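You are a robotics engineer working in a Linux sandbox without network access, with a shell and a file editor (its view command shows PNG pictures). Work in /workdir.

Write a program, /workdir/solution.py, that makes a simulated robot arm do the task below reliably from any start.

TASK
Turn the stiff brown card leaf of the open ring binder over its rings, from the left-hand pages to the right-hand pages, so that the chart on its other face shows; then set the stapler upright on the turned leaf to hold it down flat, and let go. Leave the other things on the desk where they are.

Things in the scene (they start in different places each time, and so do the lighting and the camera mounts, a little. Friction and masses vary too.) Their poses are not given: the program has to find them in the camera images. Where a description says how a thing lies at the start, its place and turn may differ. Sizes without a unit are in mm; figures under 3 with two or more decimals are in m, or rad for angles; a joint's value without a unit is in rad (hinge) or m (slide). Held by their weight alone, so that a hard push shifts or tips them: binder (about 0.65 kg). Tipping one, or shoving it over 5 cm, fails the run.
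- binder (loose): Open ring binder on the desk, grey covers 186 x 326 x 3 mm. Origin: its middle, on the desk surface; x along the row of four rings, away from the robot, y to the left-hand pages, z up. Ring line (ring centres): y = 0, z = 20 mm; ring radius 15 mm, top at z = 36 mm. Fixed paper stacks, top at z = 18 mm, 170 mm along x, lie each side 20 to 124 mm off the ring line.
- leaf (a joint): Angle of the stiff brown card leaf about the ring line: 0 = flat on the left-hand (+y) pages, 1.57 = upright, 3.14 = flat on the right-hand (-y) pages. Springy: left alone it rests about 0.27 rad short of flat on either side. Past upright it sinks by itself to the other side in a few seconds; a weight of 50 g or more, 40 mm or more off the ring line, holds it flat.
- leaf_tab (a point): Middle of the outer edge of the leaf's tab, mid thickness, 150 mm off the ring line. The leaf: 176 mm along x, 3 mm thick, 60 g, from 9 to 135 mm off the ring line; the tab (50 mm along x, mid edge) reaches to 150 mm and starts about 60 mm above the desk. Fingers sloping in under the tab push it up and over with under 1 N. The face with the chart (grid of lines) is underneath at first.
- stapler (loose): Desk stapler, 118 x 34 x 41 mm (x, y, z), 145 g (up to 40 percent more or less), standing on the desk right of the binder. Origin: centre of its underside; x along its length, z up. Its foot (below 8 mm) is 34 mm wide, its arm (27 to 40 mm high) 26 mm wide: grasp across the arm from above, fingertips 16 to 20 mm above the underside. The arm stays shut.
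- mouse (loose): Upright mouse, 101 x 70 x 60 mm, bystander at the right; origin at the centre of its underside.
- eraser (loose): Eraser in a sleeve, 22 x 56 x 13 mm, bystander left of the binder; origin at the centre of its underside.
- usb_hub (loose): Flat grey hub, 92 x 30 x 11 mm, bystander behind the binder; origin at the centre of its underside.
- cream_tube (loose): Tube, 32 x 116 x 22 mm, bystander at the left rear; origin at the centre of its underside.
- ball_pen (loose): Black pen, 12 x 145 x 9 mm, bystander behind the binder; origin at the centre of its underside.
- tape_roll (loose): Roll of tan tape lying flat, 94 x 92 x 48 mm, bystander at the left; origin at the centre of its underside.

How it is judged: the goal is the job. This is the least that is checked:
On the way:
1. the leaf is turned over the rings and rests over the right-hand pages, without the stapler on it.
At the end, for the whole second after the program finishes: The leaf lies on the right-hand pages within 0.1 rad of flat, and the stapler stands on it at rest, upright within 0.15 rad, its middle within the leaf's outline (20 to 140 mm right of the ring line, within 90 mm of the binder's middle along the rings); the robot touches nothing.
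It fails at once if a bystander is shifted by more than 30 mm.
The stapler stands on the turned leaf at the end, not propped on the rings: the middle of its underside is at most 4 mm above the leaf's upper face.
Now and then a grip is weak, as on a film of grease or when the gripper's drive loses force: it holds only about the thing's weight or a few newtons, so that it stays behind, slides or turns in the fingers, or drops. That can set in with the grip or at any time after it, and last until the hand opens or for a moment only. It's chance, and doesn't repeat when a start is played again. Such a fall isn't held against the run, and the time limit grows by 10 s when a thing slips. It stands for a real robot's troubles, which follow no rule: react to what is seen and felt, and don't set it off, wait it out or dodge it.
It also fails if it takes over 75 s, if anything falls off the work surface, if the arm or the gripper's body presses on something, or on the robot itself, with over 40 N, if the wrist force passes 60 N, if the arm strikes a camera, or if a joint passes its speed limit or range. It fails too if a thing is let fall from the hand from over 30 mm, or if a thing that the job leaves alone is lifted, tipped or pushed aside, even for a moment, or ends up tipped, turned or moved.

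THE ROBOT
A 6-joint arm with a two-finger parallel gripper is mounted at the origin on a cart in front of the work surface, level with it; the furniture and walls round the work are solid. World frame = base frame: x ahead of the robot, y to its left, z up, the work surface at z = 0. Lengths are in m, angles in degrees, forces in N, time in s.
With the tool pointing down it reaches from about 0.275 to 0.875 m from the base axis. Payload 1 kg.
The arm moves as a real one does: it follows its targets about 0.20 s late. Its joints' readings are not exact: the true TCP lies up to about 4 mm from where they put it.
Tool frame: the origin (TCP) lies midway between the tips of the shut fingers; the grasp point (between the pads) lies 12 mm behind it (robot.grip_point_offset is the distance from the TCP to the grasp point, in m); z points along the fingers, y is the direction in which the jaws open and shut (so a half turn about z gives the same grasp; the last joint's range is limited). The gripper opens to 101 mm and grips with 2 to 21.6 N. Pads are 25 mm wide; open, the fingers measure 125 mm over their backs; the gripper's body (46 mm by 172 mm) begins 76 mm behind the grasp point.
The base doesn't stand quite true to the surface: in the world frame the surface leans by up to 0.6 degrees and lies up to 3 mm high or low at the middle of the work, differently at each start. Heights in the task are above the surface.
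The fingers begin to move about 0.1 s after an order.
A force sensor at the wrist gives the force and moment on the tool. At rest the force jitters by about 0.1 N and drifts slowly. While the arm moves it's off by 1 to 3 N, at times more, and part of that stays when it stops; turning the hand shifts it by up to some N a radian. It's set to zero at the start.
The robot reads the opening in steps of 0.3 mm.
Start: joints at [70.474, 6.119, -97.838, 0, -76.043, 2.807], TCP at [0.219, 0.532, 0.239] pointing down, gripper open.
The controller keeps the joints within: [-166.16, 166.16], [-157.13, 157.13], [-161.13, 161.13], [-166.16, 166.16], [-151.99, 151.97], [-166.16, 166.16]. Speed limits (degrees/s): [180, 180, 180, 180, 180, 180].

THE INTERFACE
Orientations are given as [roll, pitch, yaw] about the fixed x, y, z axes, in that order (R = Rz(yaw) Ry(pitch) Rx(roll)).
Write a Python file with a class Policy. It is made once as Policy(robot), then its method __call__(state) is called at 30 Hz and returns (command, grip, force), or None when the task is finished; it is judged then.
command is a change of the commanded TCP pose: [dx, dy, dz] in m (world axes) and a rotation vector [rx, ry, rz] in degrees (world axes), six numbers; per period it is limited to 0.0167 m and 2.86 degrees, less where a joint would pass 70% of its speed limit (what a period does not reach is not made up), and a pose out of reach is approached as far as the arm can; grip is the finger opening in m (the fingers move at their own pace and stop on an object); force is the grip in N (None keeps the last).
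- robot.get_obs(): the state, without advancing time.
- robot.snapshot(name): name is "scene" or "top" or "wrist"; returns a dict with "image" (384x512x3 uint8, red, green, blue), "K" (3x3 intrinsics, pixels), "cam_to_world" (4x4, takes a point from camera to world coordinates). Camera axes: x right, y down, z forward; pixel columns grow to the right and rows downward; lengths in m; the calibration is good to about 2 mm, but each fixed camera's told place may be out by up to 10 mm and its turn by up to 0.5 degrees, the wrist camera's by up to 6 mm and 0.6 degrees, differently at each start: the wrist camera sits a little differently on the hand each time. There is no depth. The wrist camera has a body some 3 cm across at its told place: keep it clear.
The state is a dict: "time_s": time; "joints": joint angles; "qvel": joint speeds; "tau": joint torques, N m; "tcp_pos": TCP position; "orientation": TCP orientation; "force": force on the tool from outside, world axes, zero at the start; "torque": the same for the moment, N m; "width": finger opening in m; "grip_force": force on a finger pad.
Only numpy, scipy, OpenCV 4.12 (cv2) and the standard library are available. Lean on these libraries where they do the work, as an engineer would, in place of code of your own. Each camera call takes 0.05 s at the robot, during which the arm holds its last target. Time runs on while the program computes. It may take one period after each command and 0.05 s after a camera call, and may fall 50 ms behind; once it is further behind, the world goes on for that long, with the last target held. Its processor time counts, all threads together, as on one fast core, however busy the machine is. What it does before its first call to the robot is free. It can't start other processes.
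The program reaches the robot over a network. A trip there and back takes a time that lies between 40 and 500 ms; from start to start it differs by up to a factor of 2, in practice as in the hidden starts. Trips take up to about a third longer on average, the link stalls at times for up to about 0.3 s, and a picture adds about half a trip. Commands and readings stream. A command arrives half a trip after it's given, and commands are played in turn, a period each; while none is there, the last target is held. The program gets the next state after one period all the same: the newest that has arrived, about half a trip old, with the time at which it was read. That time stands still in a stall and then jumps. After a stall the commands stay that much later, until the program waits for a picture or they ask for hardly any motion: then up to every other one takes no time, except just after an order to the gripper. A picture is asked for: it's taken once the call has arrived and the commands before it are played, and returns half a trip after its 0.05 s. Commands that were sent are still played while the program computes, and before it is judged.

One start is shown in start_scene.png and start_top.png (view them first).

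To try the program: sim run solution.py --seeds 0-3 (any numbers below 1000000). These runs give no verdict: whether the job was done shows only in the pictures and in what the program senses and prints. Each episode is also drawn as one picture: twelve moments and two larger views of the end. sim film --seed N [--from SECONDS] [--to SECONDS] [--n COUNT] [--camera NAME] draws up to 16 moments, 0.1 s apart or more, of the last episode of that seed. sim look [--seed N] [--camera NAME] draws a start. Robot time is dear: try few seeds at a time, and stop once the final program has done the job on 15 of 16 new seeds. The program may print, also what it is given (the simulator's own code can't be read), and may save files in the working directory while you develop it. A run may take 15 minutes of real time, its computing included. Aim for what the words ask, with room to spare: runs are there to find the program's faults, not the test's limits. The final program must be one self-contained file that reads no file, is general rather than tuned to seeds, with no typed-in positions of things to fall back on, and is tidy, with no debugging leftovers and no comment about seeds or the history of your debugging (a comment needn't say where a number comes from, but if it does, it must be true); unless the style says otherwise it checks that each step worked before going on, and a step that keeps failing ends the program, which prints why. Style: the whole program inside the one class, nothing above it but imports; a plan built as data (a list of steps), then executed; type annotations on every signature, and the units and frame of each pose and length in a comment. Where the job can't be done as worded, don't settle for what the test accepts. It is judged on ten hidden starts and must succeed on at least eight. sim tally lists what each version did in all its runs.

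View /workdir/start_scene.png

View /workdir/start_top.png

```bash
cd /workdir; ls -la; sim --help; sim run --help; sim look --help; sim film --help; nproc; python3 -c "import cv2,scipy,numpy;print(cv2.__version__,scipy.__version__,numpy.__version__)"
```

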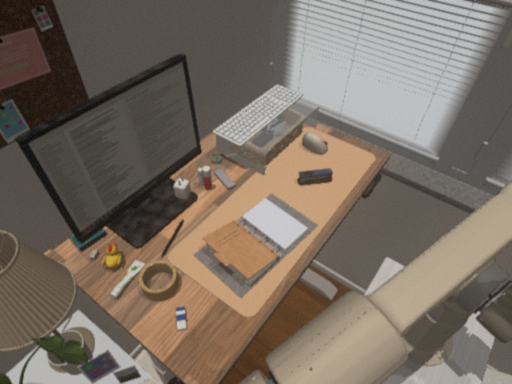

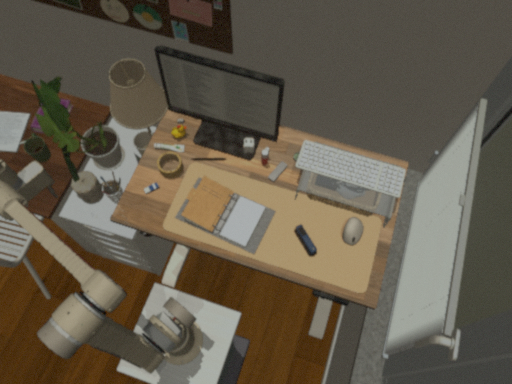

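```text
total 636
drwxr-xr-x  3 agent agent   4096 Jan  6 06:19 .
drwxr-xr-x 23 root  root    4096 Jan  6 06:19 ..
drwxr-xr-x  2 agent agent   4096 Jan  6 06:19 pics
-rw-r--r--  1 agent agent 322743 Jan  1  1970 start_scene.png
-rw-r--r--  1 agent agent 312687 Jan  1  1970 start_top.png
usage: sim [-h] {run,look,film,tally} ...

positional arguments:
  {run,look,film,tally}

options:
  -h, --help            show this help message and exit
usage: sim run [-h] [--seeds SEEDS] [--film] program

positional arguments:
  program

options:
  -h, --help     show this help message and exit
  --seeds SEEDS
  --film
usage: sim look [-h] [--seed SEED] [--camera CAMERA]

options:
  -h, --help       show this help message and exit
  --seed SEED
  --camera CAMERA
usage: sim film [-h] [--seed SEED] [--from START] [--to STOP] [--n N]
                [--camera CAMERA]

options:
  -h, --help       show this help message and exit
  --seed SEED
  --from START
  --to STOP
  --n N
  --camera CAMERA
4
4.12.0 1.16.1 2.3.5
```

```bash
cd /workdir; for s in 1 2 3; do sim look --seed $s --camera top; done; sim look --seed 1 --camera wrist; ls pics; sim tally
```

```text
picture: /workdir/pics/look_1.png
picture: /workdir/pics/look_2.png
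picture: /workdir/pics/look_3.png
picture: /workdir/pics/look_4.png
look_1.png
look_2.png
look_3.png
look_4.png
no runs yet
```

View /workdir/pics/look_1.png

View /workdir/pics/look_2.png

View /workdir/pics/look_3.png

View /workdir/pics/look_4.png

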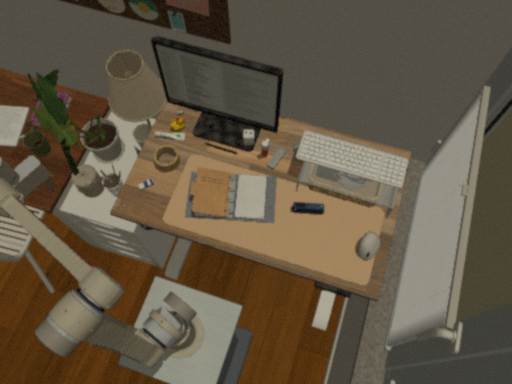

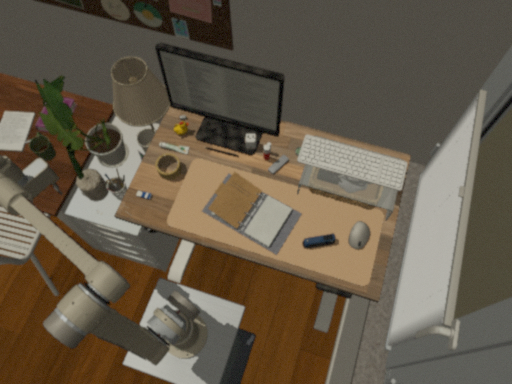

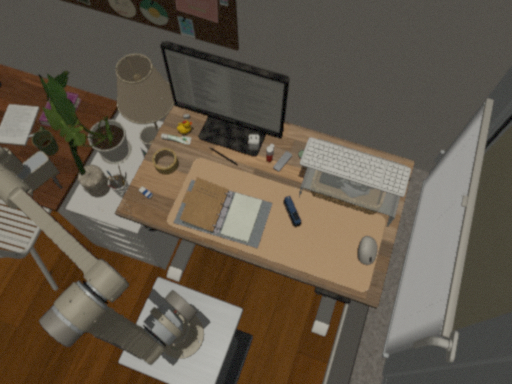

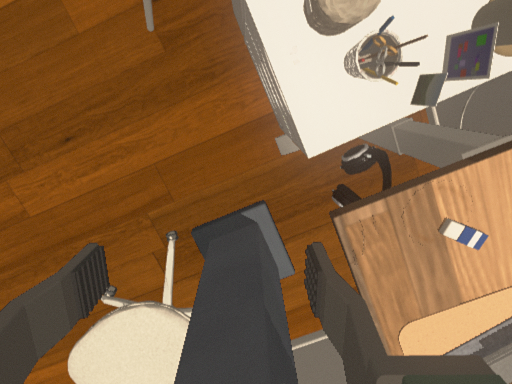

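```bash
cd /workdir; mkdir -p dev data; cat > dev/p0.py <<'E'
import numpy as np, pickle, time
class Policy:
    def __init__(s, robot):
        s.r=robot
    def __call__(s, st):
        print(st, s.r.grip_point_offset)
        d={n:s.r.snapshot(n) for n in ("scene","top","wrist")}
        np.set_printoptions(precision=4,suppress=True)
        for n in d: print(n,d[n]['K'],d[n]['cam_to_world'],list(d[n]))
        d['st']=st
        pickle.dump(d,open('/workdir/data/p0.pkl','wb'))
        print(s.r.get_obs()['time_s'])
        return None
E
sim run dev/p0.py --seeds 0
```

```text
seed 0: ran (2.26 s)
  peaks (forces smoothed over 0.04 s; joint_speed as a share of its limit): {'wrist_N': 0.35, 'joint_speed': 0.0}
  printed:
    {'time_s': 0.0, 'joints': array([ 70.46976162,   6.10116894, -98.65603236,   0.15102015,
           -76.0481547 ,   2.80463992]), 'qvel': array([ 0.13346538,  0.1763004 , -0.39459419,  0.13193992,  0.01295138,
           -0.01986916]), 'tau': array([-7.58825400e-02, -1.69871206e+01,  1.36091926e+01, -6.10092406e-01,
           -7.29564402e-02,  1.68290253e-03]), 'tcp_pos': array([0.2157149 , 0.52618762, 0.23104946]), 'orientation': array([-179.89353333,    0.81158408,   67.62843374]), 'force': array([0., 0., 0.]), 'torque': array([-3.01709311e-05, -4.24514640e-04,  2.56793321e-04]), 'grip_force': 0.0, 'width': 0.1007} 0.0115
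    scene [[359.6795   0.     253.5277]
     [  0.     359.6795 193.7682]
     [  0.       0.       1.    ]] [[-0.8333 -0.3919  0.3899  0.1086]
     [-0.5525  0.6167 -0.5608  0.5142]
     [-0.0207 -0.6827 -0.7304  0.8568]
     [ 0.      0.      0.      1.    ]] ['image', 'K', 'cam_to_world']
    top [[445.7329   0.     256.5847]
     [  0.     445.7329 190.3258]
     [  0.       0.       1.    ]] [[ 0.3331 -0.8545  0.3987 -0.0715]
     [-0.9429 -0.3001  0.1446 -0.2929]
     [-0.0039 -0.424  -0.9056  1.527 ]
     [ 0.      0.      0.      1.    ]] ['image', 'K', 'cam_to_world']
    wrist [[321.6135   0.     250.4991]
     [  0.     321.6135 194.2503]
     [  0.       0.       1.    ]] [[ 0.9248 -0.3606 -0.1216  0.2653]
     [-0.3805 -0.8775 -0.292   0.5947]
     [-0.0014  0.3163 -0.9487  0.3765]
     [ 0.      0.      0.      1.    ]] ['image', 'K', 'cam_to_world']
    0.875
1 run
```

```bash
cd /workdir; cat > dev/u.py <<'E'
import pickle, numpy as np, cv2
np.set_printoptions(precision=4,suppress=True,linewidth=160)
def ortho(s,z,x0=0.15,x1=0.95,y0=-0.6,y1=0.8,res=0.0015):
    xs=np.arange(x1,x0,-res); ys=np.arange(y1,y0,-res)
    X,Y=np.meshgrid(xs,ys,indexing='ij'); P=np.stack([X,Y,np.full_like(X,z)],-1)
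    T=s['cam_to_world']; c=(P-T[:3,3])@T[:3,:3]; uv=c@s['K'].T; uv=(uv[...,:2]/uv[...,2:]).astype(np.float32)
    im=cv2.remap(s['image'],uv[...,0],uv[...,1],cv2.INTER_CUBIC)
    for x in np.arange(np.ceil(x0*10)/10,x1,.1):
        r=int((x1-x)/res); im[r,::6]=(0,255,0); cv2.putText(im,f'{x:.1f}',(0,r),0,.4,(0,255,0))
    for y in np.arange(np.ceil(y0*10)/10,y1,.1):
        r=int((y1-y)/res); im[::6,r]=(0,255,0); cv2.putText(im,f'{y:.1f}',(r,10),0,.4,(0,255,0))
    return im
def save(n,im): cv2.imwrite('/workdir/pics/'+n,im[...,::-1])
E
cd dev; python3 -c "
from u import *
d=pickle.load(open('../data/p0.pkl','rb'))
save('a.png',np.vstack([ortho(d['top'],0),ortho(d['scene'],0)]))
save('b.png',np.vstack([cv2.resize(d[n]['image'],None,fx=2,fy=2,interpolation=cv2.INTER_CUBIC) for n in ('top','scene')]))
"
```

View /workdir/pics/a.png

View /workdir/pics/b.png

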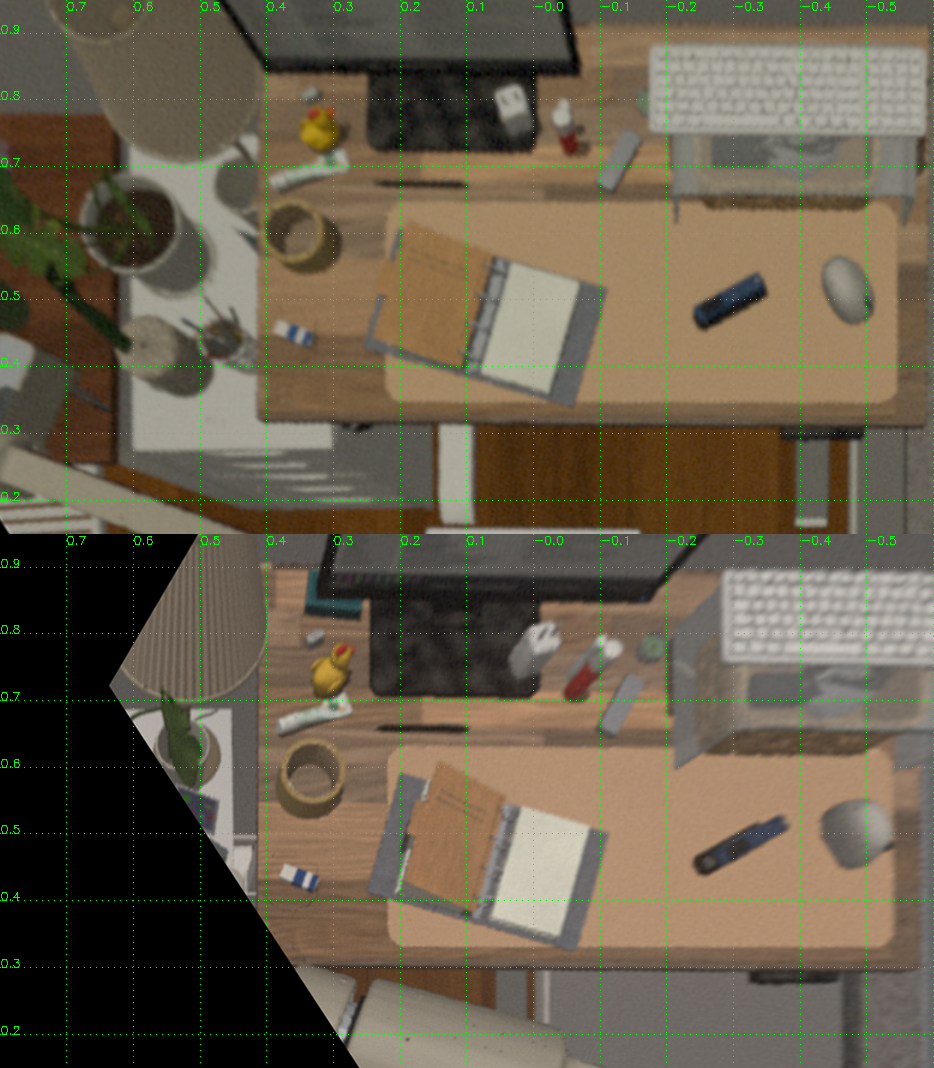

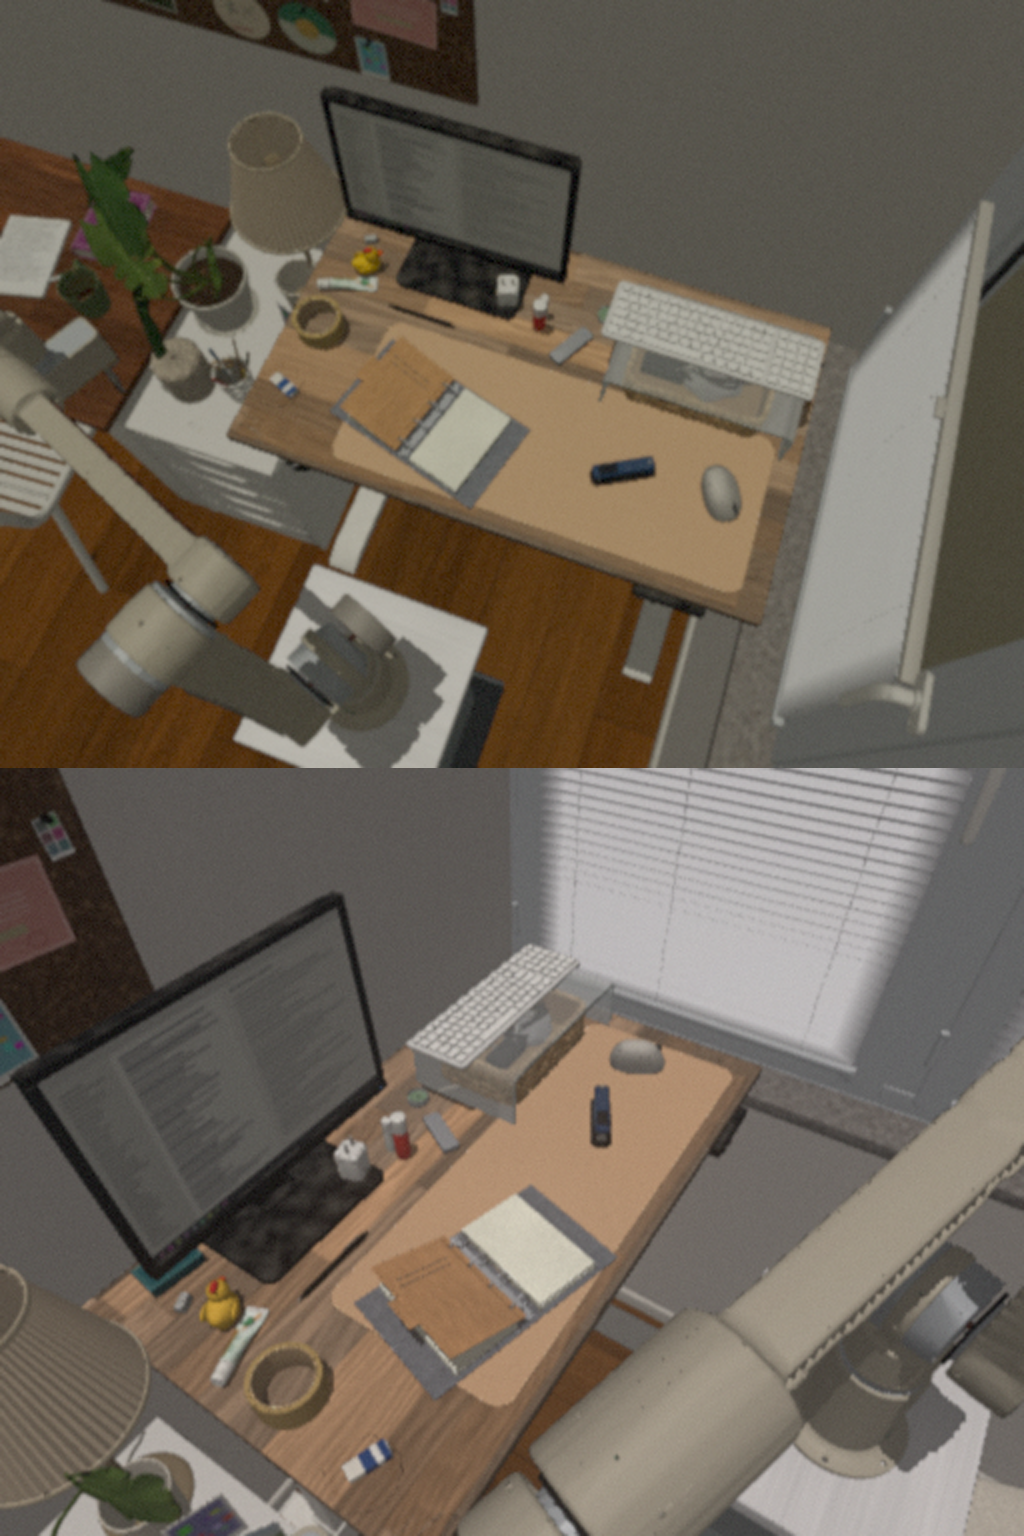

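```bash
cd /workdir; cat > dev/p1.py <<'E'
import numpy as np, pickle, time
from scipy.spatial.transform import Rotation as Rot
np.set_printoptions(precision=4,suppress=True,linewidth=160)
def down(yaw,tilt=0):
    return Rot.from_euler('z',yaw,degrees=True)*Rot.from_euler('y',tilt,degrees=True)*Rot.from_euler('x',180,degrees=True)
class Policy:
    def __init__(s, robot):
        s.r=robot; s.g=None; s.log=[]; s.pics=[]; s.grip=0.1
    def __call__(s, st):
        s.st=st
        if s.g is None:
            s.p=st['tcp_pos'].copy(); s.R=Rot.from_euler('xyz',st['orientation'],degrees=True); s.g=s.run()
        c=next(s.g,None)
        s.log.append((st,s.p.copy(),s.R.as_rotvec()))
        return None if c is None else (c,s.grip,10)
    def move(s,p,R,v=0.25,w=60):
        p=np.array(p); d=p-s.p; r=(R*s.R.inv()).as_rotvec(degrees=True)
        n=int(30*1.57*max(np.linalg.norm(d)/v,np.linalg.norm(r)/w,.2))
        for f in np.diff((1-np.cos(np.linspace(0,np.pi,n+1)))/2):
            s.p=s.p+d*f; s.R=Rot.from_rotvec(r*f,degrees=True)*s.R
            yield np.r_[d*f,r*f]
        for i in range(30): yield np.zeros(6)
        print(s.st['time_s'],'err',s.st['tcp_pos']-p,(Rot.from_euler('xyz',s.st['orientation'],degrees=True)*R.inv()).as_rotvec(degrees=True),s.st['joints'],s.st['force'])
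    def snap(s,*names):
        for n in names:
            d=s.r.snapshot(n); d['st']=s.r.get_obs(); d['name']=n; s.pics.append(d)
    def run(s):
        s.snap('top','scene','wrist')
        yield from s.move([.40,.30,.25],down(30))
        yield from s.move([.46,.07,.22],down(0)); s.snap('wrist','top','scene')
        yield from s.move([.47,.07,.22],down(-90)); s.snap('wrist')
        s.grip=0
        yield from s.move([.47,.2,.16],down(-90,-40)); s.snap('wrist','scene')
        s.grip=.1
        yield from s.move([.47,-.25,.2],down(-30)); s.snap('wrist')
        yield from s.move([.47,-.25,.12],down(-60)); s.snap('wrist','top','scene')
        pickle.dump((s.log,s.pics),open('/workdir/data/p1_%d.pkl'%int(s.pics[0]['K'][0,0]*1000),'wb'))
E
sim run dev/p1.py --seeds 0-1; ls data pics
```

```text
seed 0: ran (21.72 s)
  peaks (forces smoothed over 0.04 s; joint_speed as a share of its limit): {'wrist_N': 0.99, 'joint_speed': 0.48}
  printed:
    3.7083 err [0.0027 0.0057 0.0074] [ 0.3092 -0.755   0.0469] [  40.5483   -4.7824 -106.8249   -0.262   -77.1828   10.5579] [ 0.2609 -0.3417 -0.3483]
    6.2083 err [0.0028 0.0058 0.0075] [-0.1081 -0.8099  0.0528] [  12.9299   -9.0767 -113.9523   -0.2973  -74.3593   12.9553] [ 0.643  -0.747  -0.2465]
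    10.5083 err [0.0028 0.0057 0.0074] [-0.8133  0.1124  0.0359] [  12.9515   -6.8292 -111.9888   -0.7941  -75.1334  103.1214] [-0.1039 -2.0016  0.0015]
    12.8333 err [0.0029 0.0056 0.0076] [-0.7758  0.0853 -0.0584] [  42.5312   19.5549 -100.2585  -28.6904  -90.4417  140.2432] [-0.029  -1.759   0.6858]
    17.325 err [0.0027 0.0058 0.0074] [-0.4939 -0.6281  0.0489] [ -24.1789    0.8302 -106.7771   -0.2033  -71.6174    5.835 ] [ 0.5857 -1.347  -0.28  ]
    19.425 err [0.0029 0.0057 0.0076] [-0.7613 -0.3283  0.0441] [ -23.9696    5.3932 -111.0801   -0.6312  -62.9186   36.2707] [ 0.3974 -1.6654 -0.1026]
seed 1: ran (22.0 s)
  peaks (forces smoothed over 0.04 s; joint_speed as a share of its limit): {'wrist_N': 1.14, 'joint_speed': 0.48}
  printed:
    3.775 err [0.0008 0.0002 0.0053] [ 0.1747 -0.544   0.048 ] [  40.1875   -5.2347 -107.467    -0.2229  -77.2394   10.1878] [-0.3626  0.1849 -0.2214]
    6.275 err [0.0008 0.0002 0.0054] [-0.1207 -0.5624  0.0509] [  12.2821   -9.2177 -114.2969   -0.2464  -74.397    12.2963] [-0.9793  0.1751  0.0301]
    10.6417 err [0.0009 0.0001 0.0054] [-0.5656  0.1233  0.0369] [  12.1994   -7.176  -112.5055   -0.5457  -74.911   102.3057] [-0.9294  0.9165 -0.1301]
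    13.0167 err [0.001  0.0001 0.0056] [-0.5308  0.0934 -0.0628] [  42.2055   18.9286 -101.203   -28.6896  -89.8446  140.1468] [-1.0459  1.1554 -0.4682]
    17.5 err [0.0008 0.0003 0.0054] [-0.3803 -0.4035  0.0554] [ -24.8155    1.2207 -106.6042   -0.1849  -71.6491    5.1865] [-0.9697  0.4902 -0.3059]
    19.6417 err [0.0009 0.0001 0.0055] [-0.5504 -0.1909  0.0415] [ -24.6806    5.7931 -110.8777   -0.472   -62.9265   35.4913] [-1.1396  0.3527 -0.0055]
seed 0 drawn, picture: /workdir/pics/film_3_0.png
seed 1 drawn, picture: /workdir/pics/film_3_1.png
2 run
data:
p0.pkl
p1_445732.pkl

pics:
a.png
b.png
film_3_0.png
film_3_1.png
look_1.png
look_2.png
look_3.png
look_4.png
```

```bash
cd /workdir/dev; python3 -c "
from u import *
log,pics=pickle.load(open('../data/p1_445732.pkl','rb'))
for st,p,r in log[:130:4]: print(round(st['time_s'],3),st['tcp_pos'],p,st['orientation'],st['force'])
for p in pics: print(p['name'],p['st']['time_s'],p['st']['tcp_pos'])
w=[p['image'] for p in pics if p['name']=='wrist'][1:]
save('a.png',np.vstack([cv2.resize(i,None,fx=2,fy=2,interpolation=cv2.INTER_CUBIC) for i in w[:2]]))
save('b.png',cv2.resize(np.vstack([np.hstack([w[2],pics[8]['image']]),np.hstack(w[3:5])]),None,fx=1.5,fy=1.5,interpolation=cv2.INTER_CUBIC))
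"
```

View /workdir/pics/a.png

View /workdir/pics/b.png

View /workdir/pics/film_3_0.png

```text
0.0 [0.2176 0.5317 0.2331] [0.2178 0.5316 0.2331] [-179.8822    0.5656   67.6296] [0. 0. 0.]
1.083 [0.2175 0.5317 0.2328] [0.2213 0.5271 0.2334] [-179.8703    0.5931   67.6326] [-0.2408  0.2833 -0.0677]
1.217 [0.2175 0.5317 0.2328] [0.2294 0.5168 0.2342] [-179.8742    0.5939   67.6356] [-0.0774  0.1707 -0.1424]
1.342 [0.2179 0.5313 0.2332] [0.2416 0.5012 0.2353] [-179.8756    0.5356   67.5438] [0.0327 0.4472 0.0425]
1.467 [0.2219 0.5277 0.2366] [0.2574 0.4813 0.2368] [-179.9418    0.2141   66.8767] [ 0.0821  1.2382 -0.7687]
1.617 [0.2307 0.5164 0.239 ] [0.2757 0.4579 0.2385] [-179.9811    0.0476   65.1002] [-1.2552  1.9277 -1.3497]
1.733 [0.2412 0.5034 0.2407] [0.2958 0.4324 0.2403] [179.9888  -0.0611  62.9945] [-0.5272  0.896  -0.919 ]
1.883 [0.2585 0.4818 0.2427] [0.3166 0.406  0.2423] [179.9583  -0.1681  59.4876] [-1.1371  1.4543  1.42  ]
1.983 [0.2714 0.4656 0.2441] [0.337  0.3801 0.2442] [179.9448  -0.2317  56.8628] [-0.9356  0.4889  0.147 ]
2.15 [0.2953 0.4354 0.2465] [0.3559 0.356  0.2459] [179.9216  -0.328   51.97  ] [ 0.1402  2.1433 -0.7441]
2.275 [0.3144 0.4112 0.2485] [0.3724 0.3351 0.2474] [179.9039  -0.4045  48.0459] [1.5834 0.7288 1.0126]
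2.417 [0.3357 0.384  0.2506] [0.3855 0.3184 0.2487] [179.8938  -0.4934  43.6324] [-0.1129 -1.3198  0.7283]
2.55 [0.3545 0.3599 0.2524] [0.3947 0.3067 0.2495] [179.8824  -0.5599  39.7362] [-0.4216  0.4923 -1.2387]
2.683 [0.3709 0.3388 0.254 ] [0.3994 0.3008 0.2499] [179.8786  -0.6214  36.313 ] [-0.2098 -1.1515  0.8468]
2.817 [0.3842 0.3215 0.2551] [0.4  0.3  0.25] [179.8696  -0.6576  33.5369] [-0.883  -0.7971  1.1599]
2.95 [0.393  0.3101 0.2555] [0.4  0.3  0.25] [179.8746  -0.6406  31.6813] [-1.3949 -0.5156  0.0121]
3.083 [0.398  0.3032 0.2554] [0.4  0.3  0.25] [179.8675  -0.5942  30.596 ] [-0.4328 -0.3072 -0.7653]
3.2 [0.3996 0.3011 0.2555] [0.4  0.3  0.25] [179.8736  -0.5801  30.2456] [ 0.0134  0.0403 -0.532 ]
3.35 [0.4001 0.3003 0.2551] [0.4  0.3  0.25] [179.8717  -0.5346  30.1184] [-0.6928 -0.274  -0.1481]
3.475 [0.4003 0.3002 0.255 ] [0.4  0.3  0.25] [179.8709  -0.5243  30.0851] [-0.2958  0.0678 -0.2152]
3.608 [0.4006 0.3002 0.2552] [0.4  0.3  0.25] [179.8777  -0.545   30.0651] [-0.4197  0.2707 -0.3156]
3.742 [0.4008 0.3002 0.2553] [0.4  0.3  0.25] [179.8794  -0.5573  30.0486] [-0.3205  0.2449 -0.2342]
3.883 [0.4008 0.3002 0.2554] [0.4012 0.2955 0.2494] [179.8823  -0.5622  30.0461] [-0.2779  0.1891 -0.3164]
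4.017 [0.4009 0.3001 0.2554] [0.4046 0.2825 0.2477] [179.8816  -0.5623  30.0401] [-0.4799  0.1956 -0.3164]
4.133 [0.401  0.2999 0.2554] [0.4099 0.262  0.245 ] [179.8971  -0.561   29.9895] [-0.5059  0.4143 -0.323 ]
4.258 [0.4025 0.2966 0.2554] [0.4168 0.2354 0.2416] [179.9089  -0.6075  29.4931] [-0.4    -0.3407 -0.0211]
4.408 [0.4056 0.2837 0.2536] [0.4248 0.205  0.2376] [179.9117  -0.5876  27.836 ] [-1.0721  0.68    1.1905]
4.55 [0.4109 0.2631 0.2509] [0.4331 0.173  0.2334] [179.9121  -0.5839  25.1741] [1.3273 0.3408 1.0249]
4.683 [0.4175 0.2384 0.2478] [0.4412 0.1419 0.2294] [179.9046  -0.5905  21.9702] [ 0.3367 -1.0083 -0.7545]
4.817 [0.4247 0.2113 0.2444] [0.4485 0.1142 0.2258] [179.9129  -0.6089  18.4245] [-1.0066  0.3471 -0.5441]
4.933 [0.4317 0.1848 0.241 ] [0.4543 0.092  0.2229] [179.904   -0.616   14.9789] [-1.2655 -0.1213 -0.1306]
5.058 [0.4392 0.1559 0.2373] [0.4582 0.0769 0.2209] [179.8922  -0.6167  11.2198] [-2.4822  0.1081 -0.1499]
5.217 [0.4478 0.1222 0.2329] [0.4599 0.0703 0.22  ] [179.8795  -0.6141   6.8273] [-0.6816  0.6831 -0.7065]
top 0.225 [0.2175 0.5319 0.2331]
scene 0.5833 [0.2174 0.5316 0.2326]
wrist 0.9167 [0.2175 0.5317 0.2329]
wrist 6.6083 [0.4608 0.0701 0.2254]
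top 6.9333 [0.4608 0.0701 0.2254]
scene 7.3167 [0.4608 0.0701 0.2253]
wrist 10.9833 [0.4709 0.0701 0.2254]
wrist 13.2917 [0.4709 0.2001 0.1654]
scene 13.6667 [0.4709 0.2001 0.1654]
wrist 17.8667 [ 0.4708 -0.2499  0.2054]
wrist 19.95 [ 0.4709 -0.2499  0.1255]
top 20.275 [ 0.4709 -0.2498  0.1254]
scene 20.6167 [ 0.4709 -0.2498  0.1254]
```

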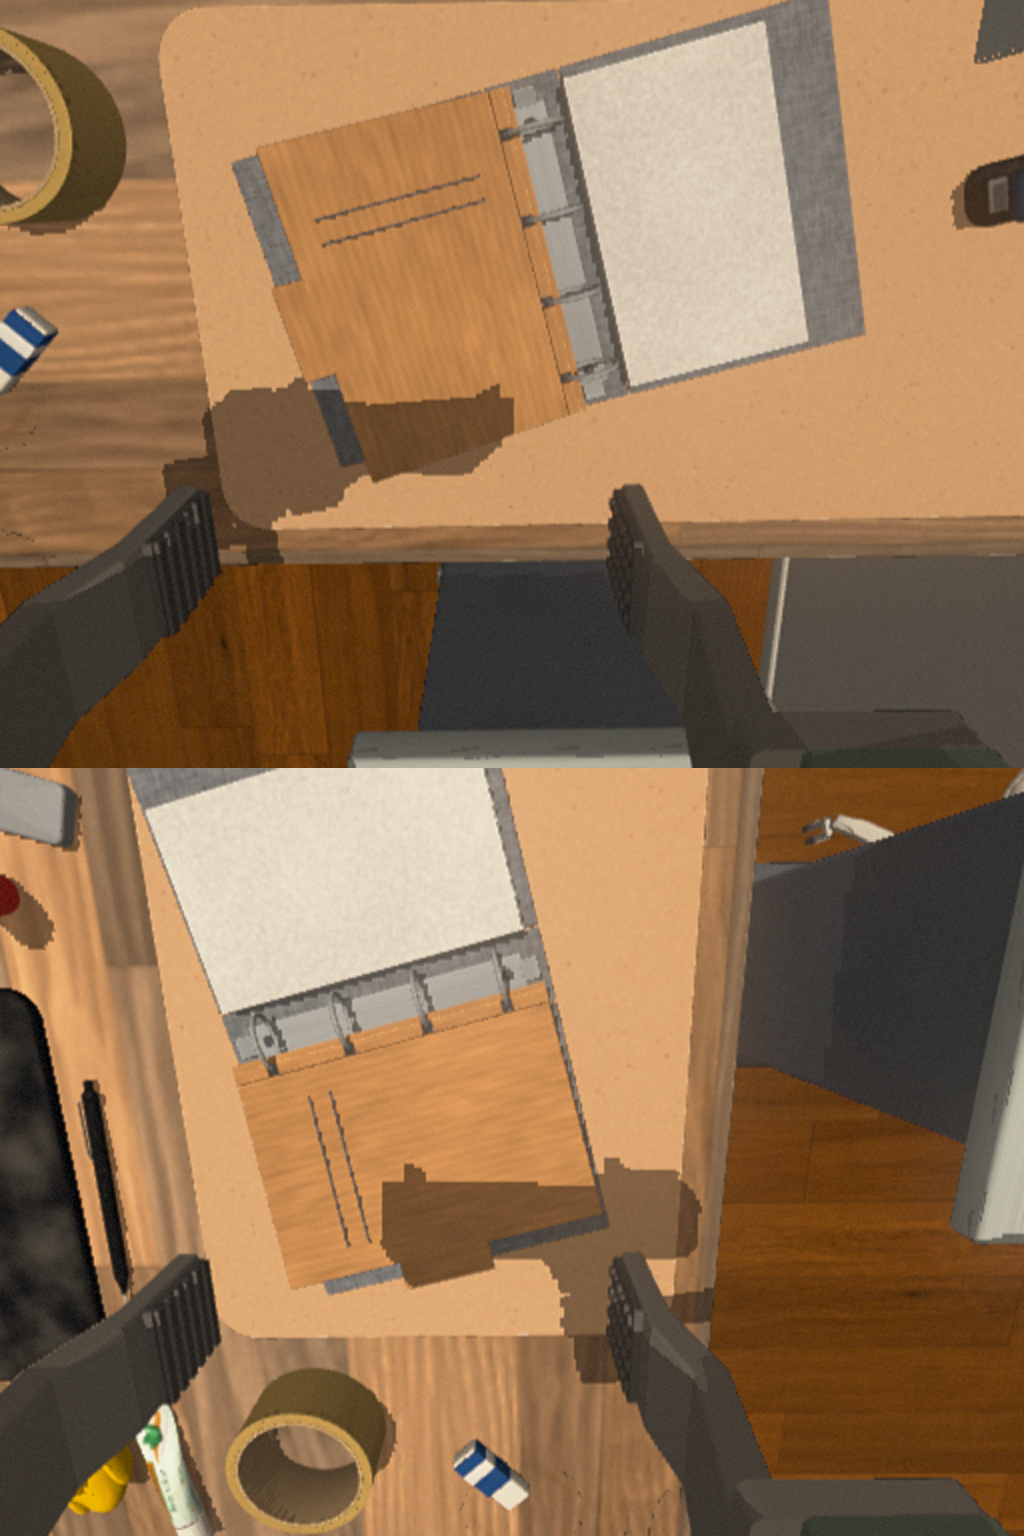

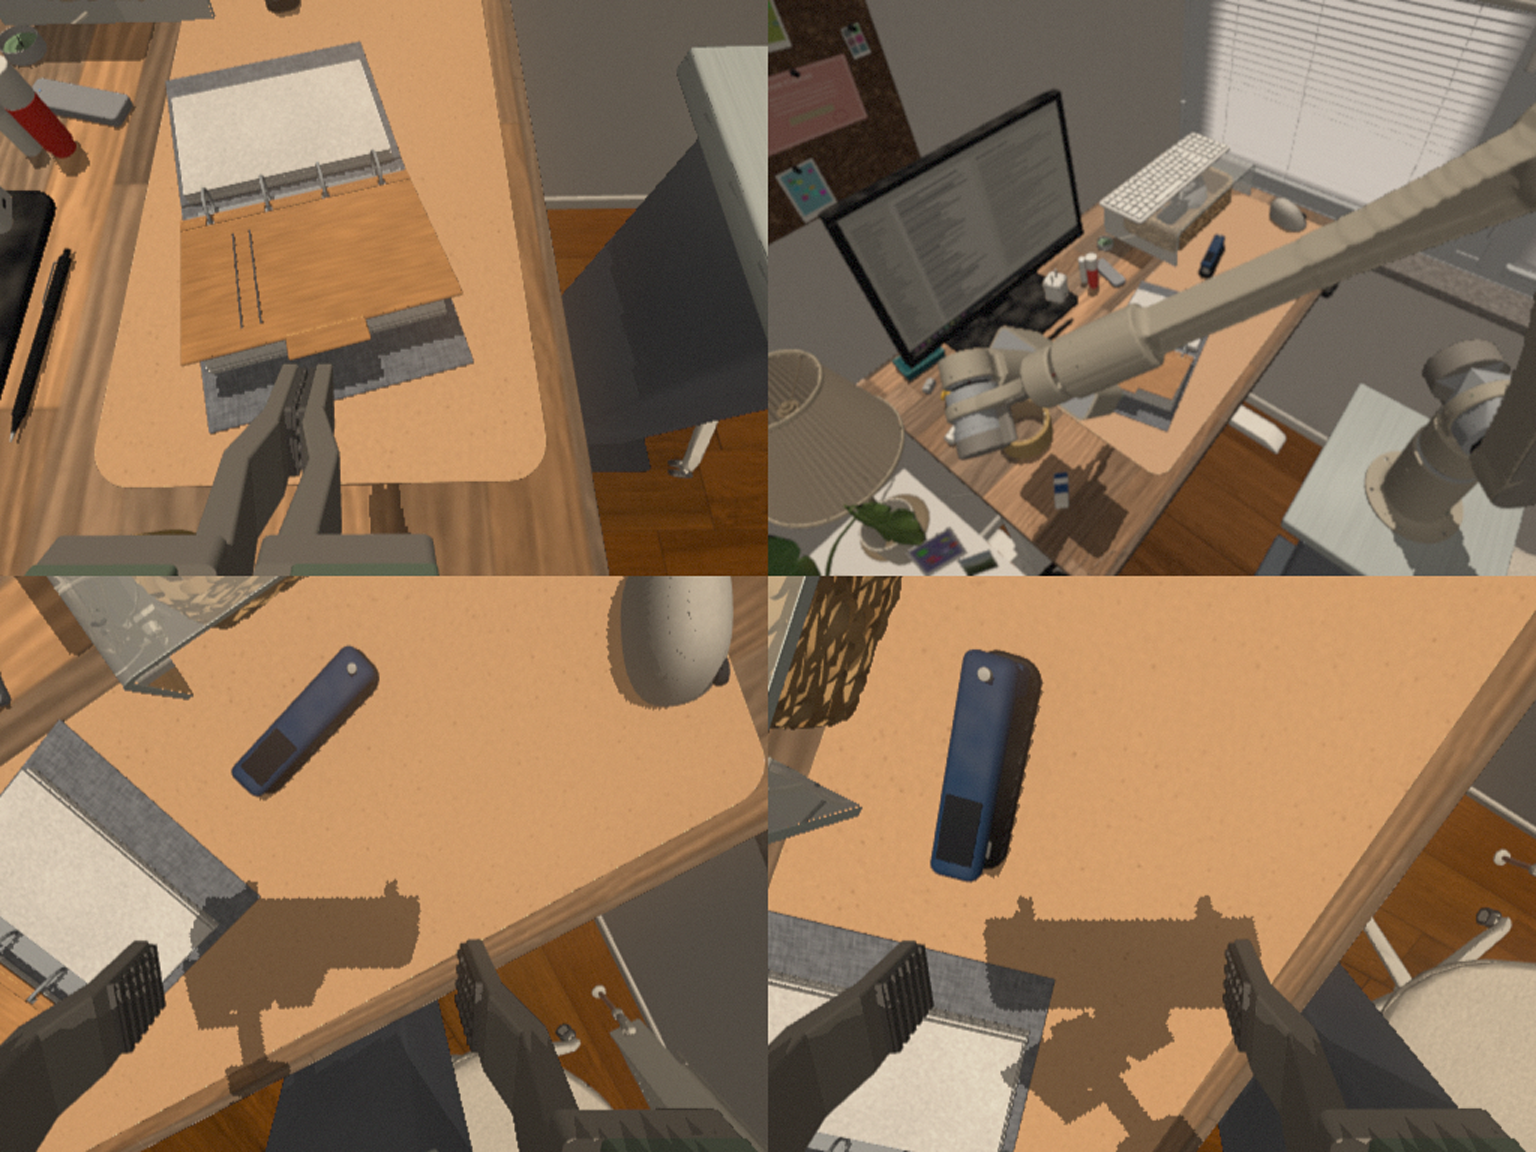

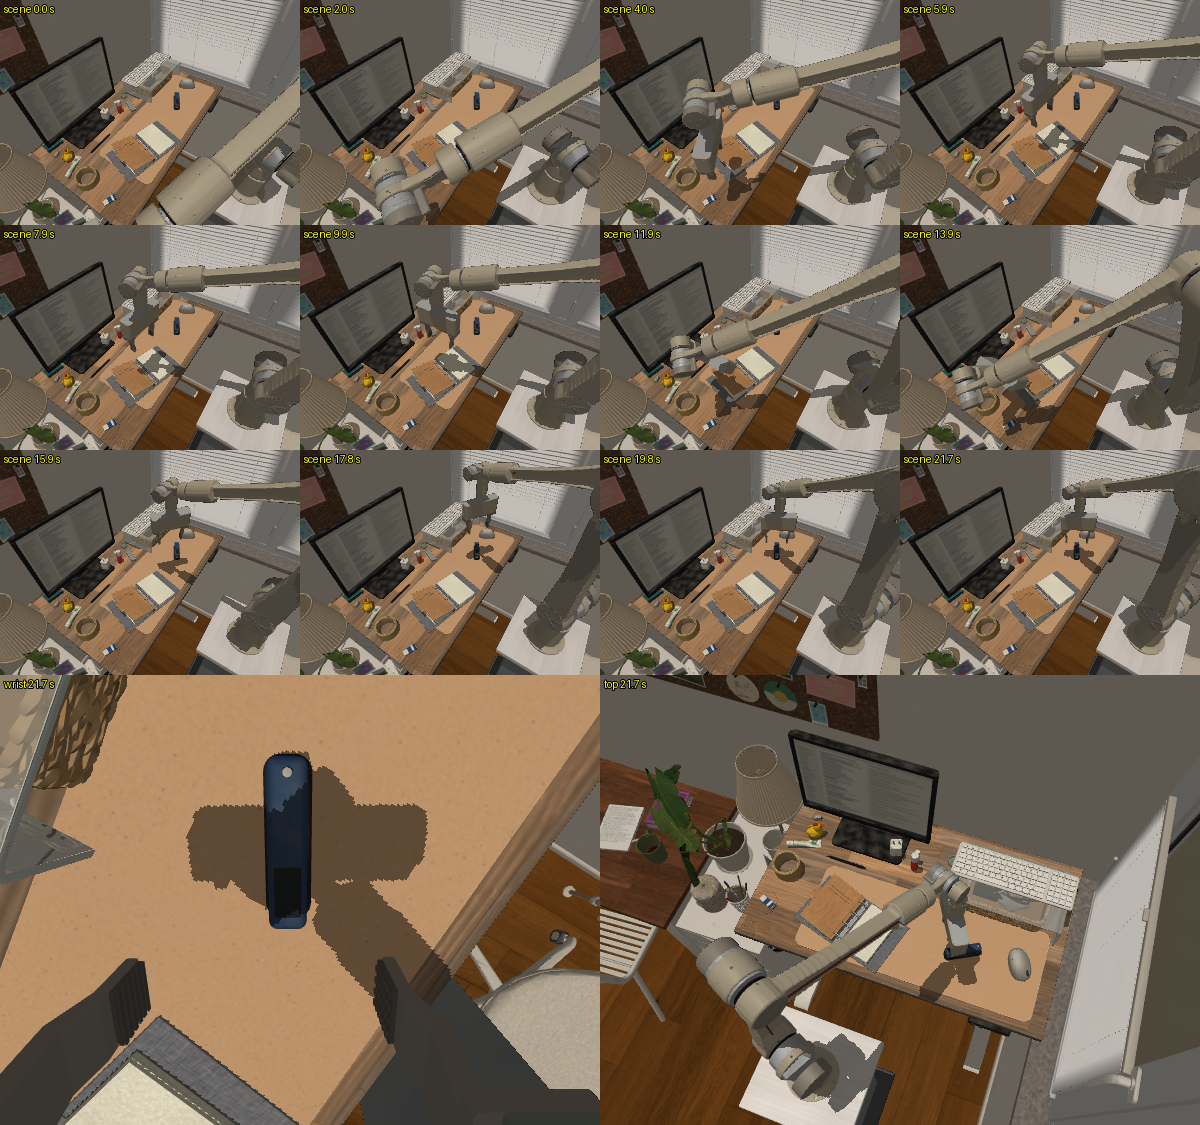

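```bash
cd /workdir; for s in $(seq 10 25); do sim look --seed $s --camera top; done >/dev/null; cd dev; python3 -c "
from u import *
from scipy.spatial.transform import Rotation as Rot
ims=[cv2.imread('../pics/look_%d.png'%i)[110:310,110:420,::-1] for i in range(5,21)]
save('a.png',cv2.resize(np.vstack([np.hstack(ims[i:i+4]) for i in range(0,16,4)]),None,fx=1.3,fy=1.3))
log,pics=pickle.load(open('../data/p1_445732.pkl','rb'))
for p in pics:
  if p['name']=='wrist':
    R=Rot.from_euler('xyz',p['st']['orientation'],degrees=True); T=p['cam_to_world']
    print(R.inv().apply(T[:3,3]-p['st']['tcp_pos']),(R.inv()*Rot.from_matrix(T[:3,:3])).as_euler('xyz',degrees=True))
def warm(i):
    i=cv2.GaussianBlur(i.astype(np.float32),(0,0),.7); return (i[...,0]-i[...,2])/(i[...,0]+i[...,2]+10)
w=[np.clip(warm(pics[k]['image'])*300+128,0,255).astype(np.uint8) for k in (0,3,7,10)]
cv2.imwrite('../pics/b.png',cv2.applyColorMap(np.vstack([np.hstack(w[:2]),np.hstack(w[2:])]),cv2.COLORMAP_TURBO))
"
```

View /workdir/pics/a.png

View /workdir/pics/b.png

```text
[ 0.0802  0.0196 -0.1465] [-17.6241   0.0304  89.997 ]
[ 0.0803  0.0196 -0.1469] [-17.5868   0.0331  89.9924]
[ 0.0803  0.0196 -0.1469] [-17.5899   0.0337  89.9929]
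[ 0.0803  0.0196 -0.1469] [-17.5964   0.0307  89.999 ]
[ 0.0802  0.0196 -0.1469] [-17.5949   0.0345  89.9887]
[ 0.0803  0.0196 -0.1469] [-17.5916   0.032   89.9928]
```

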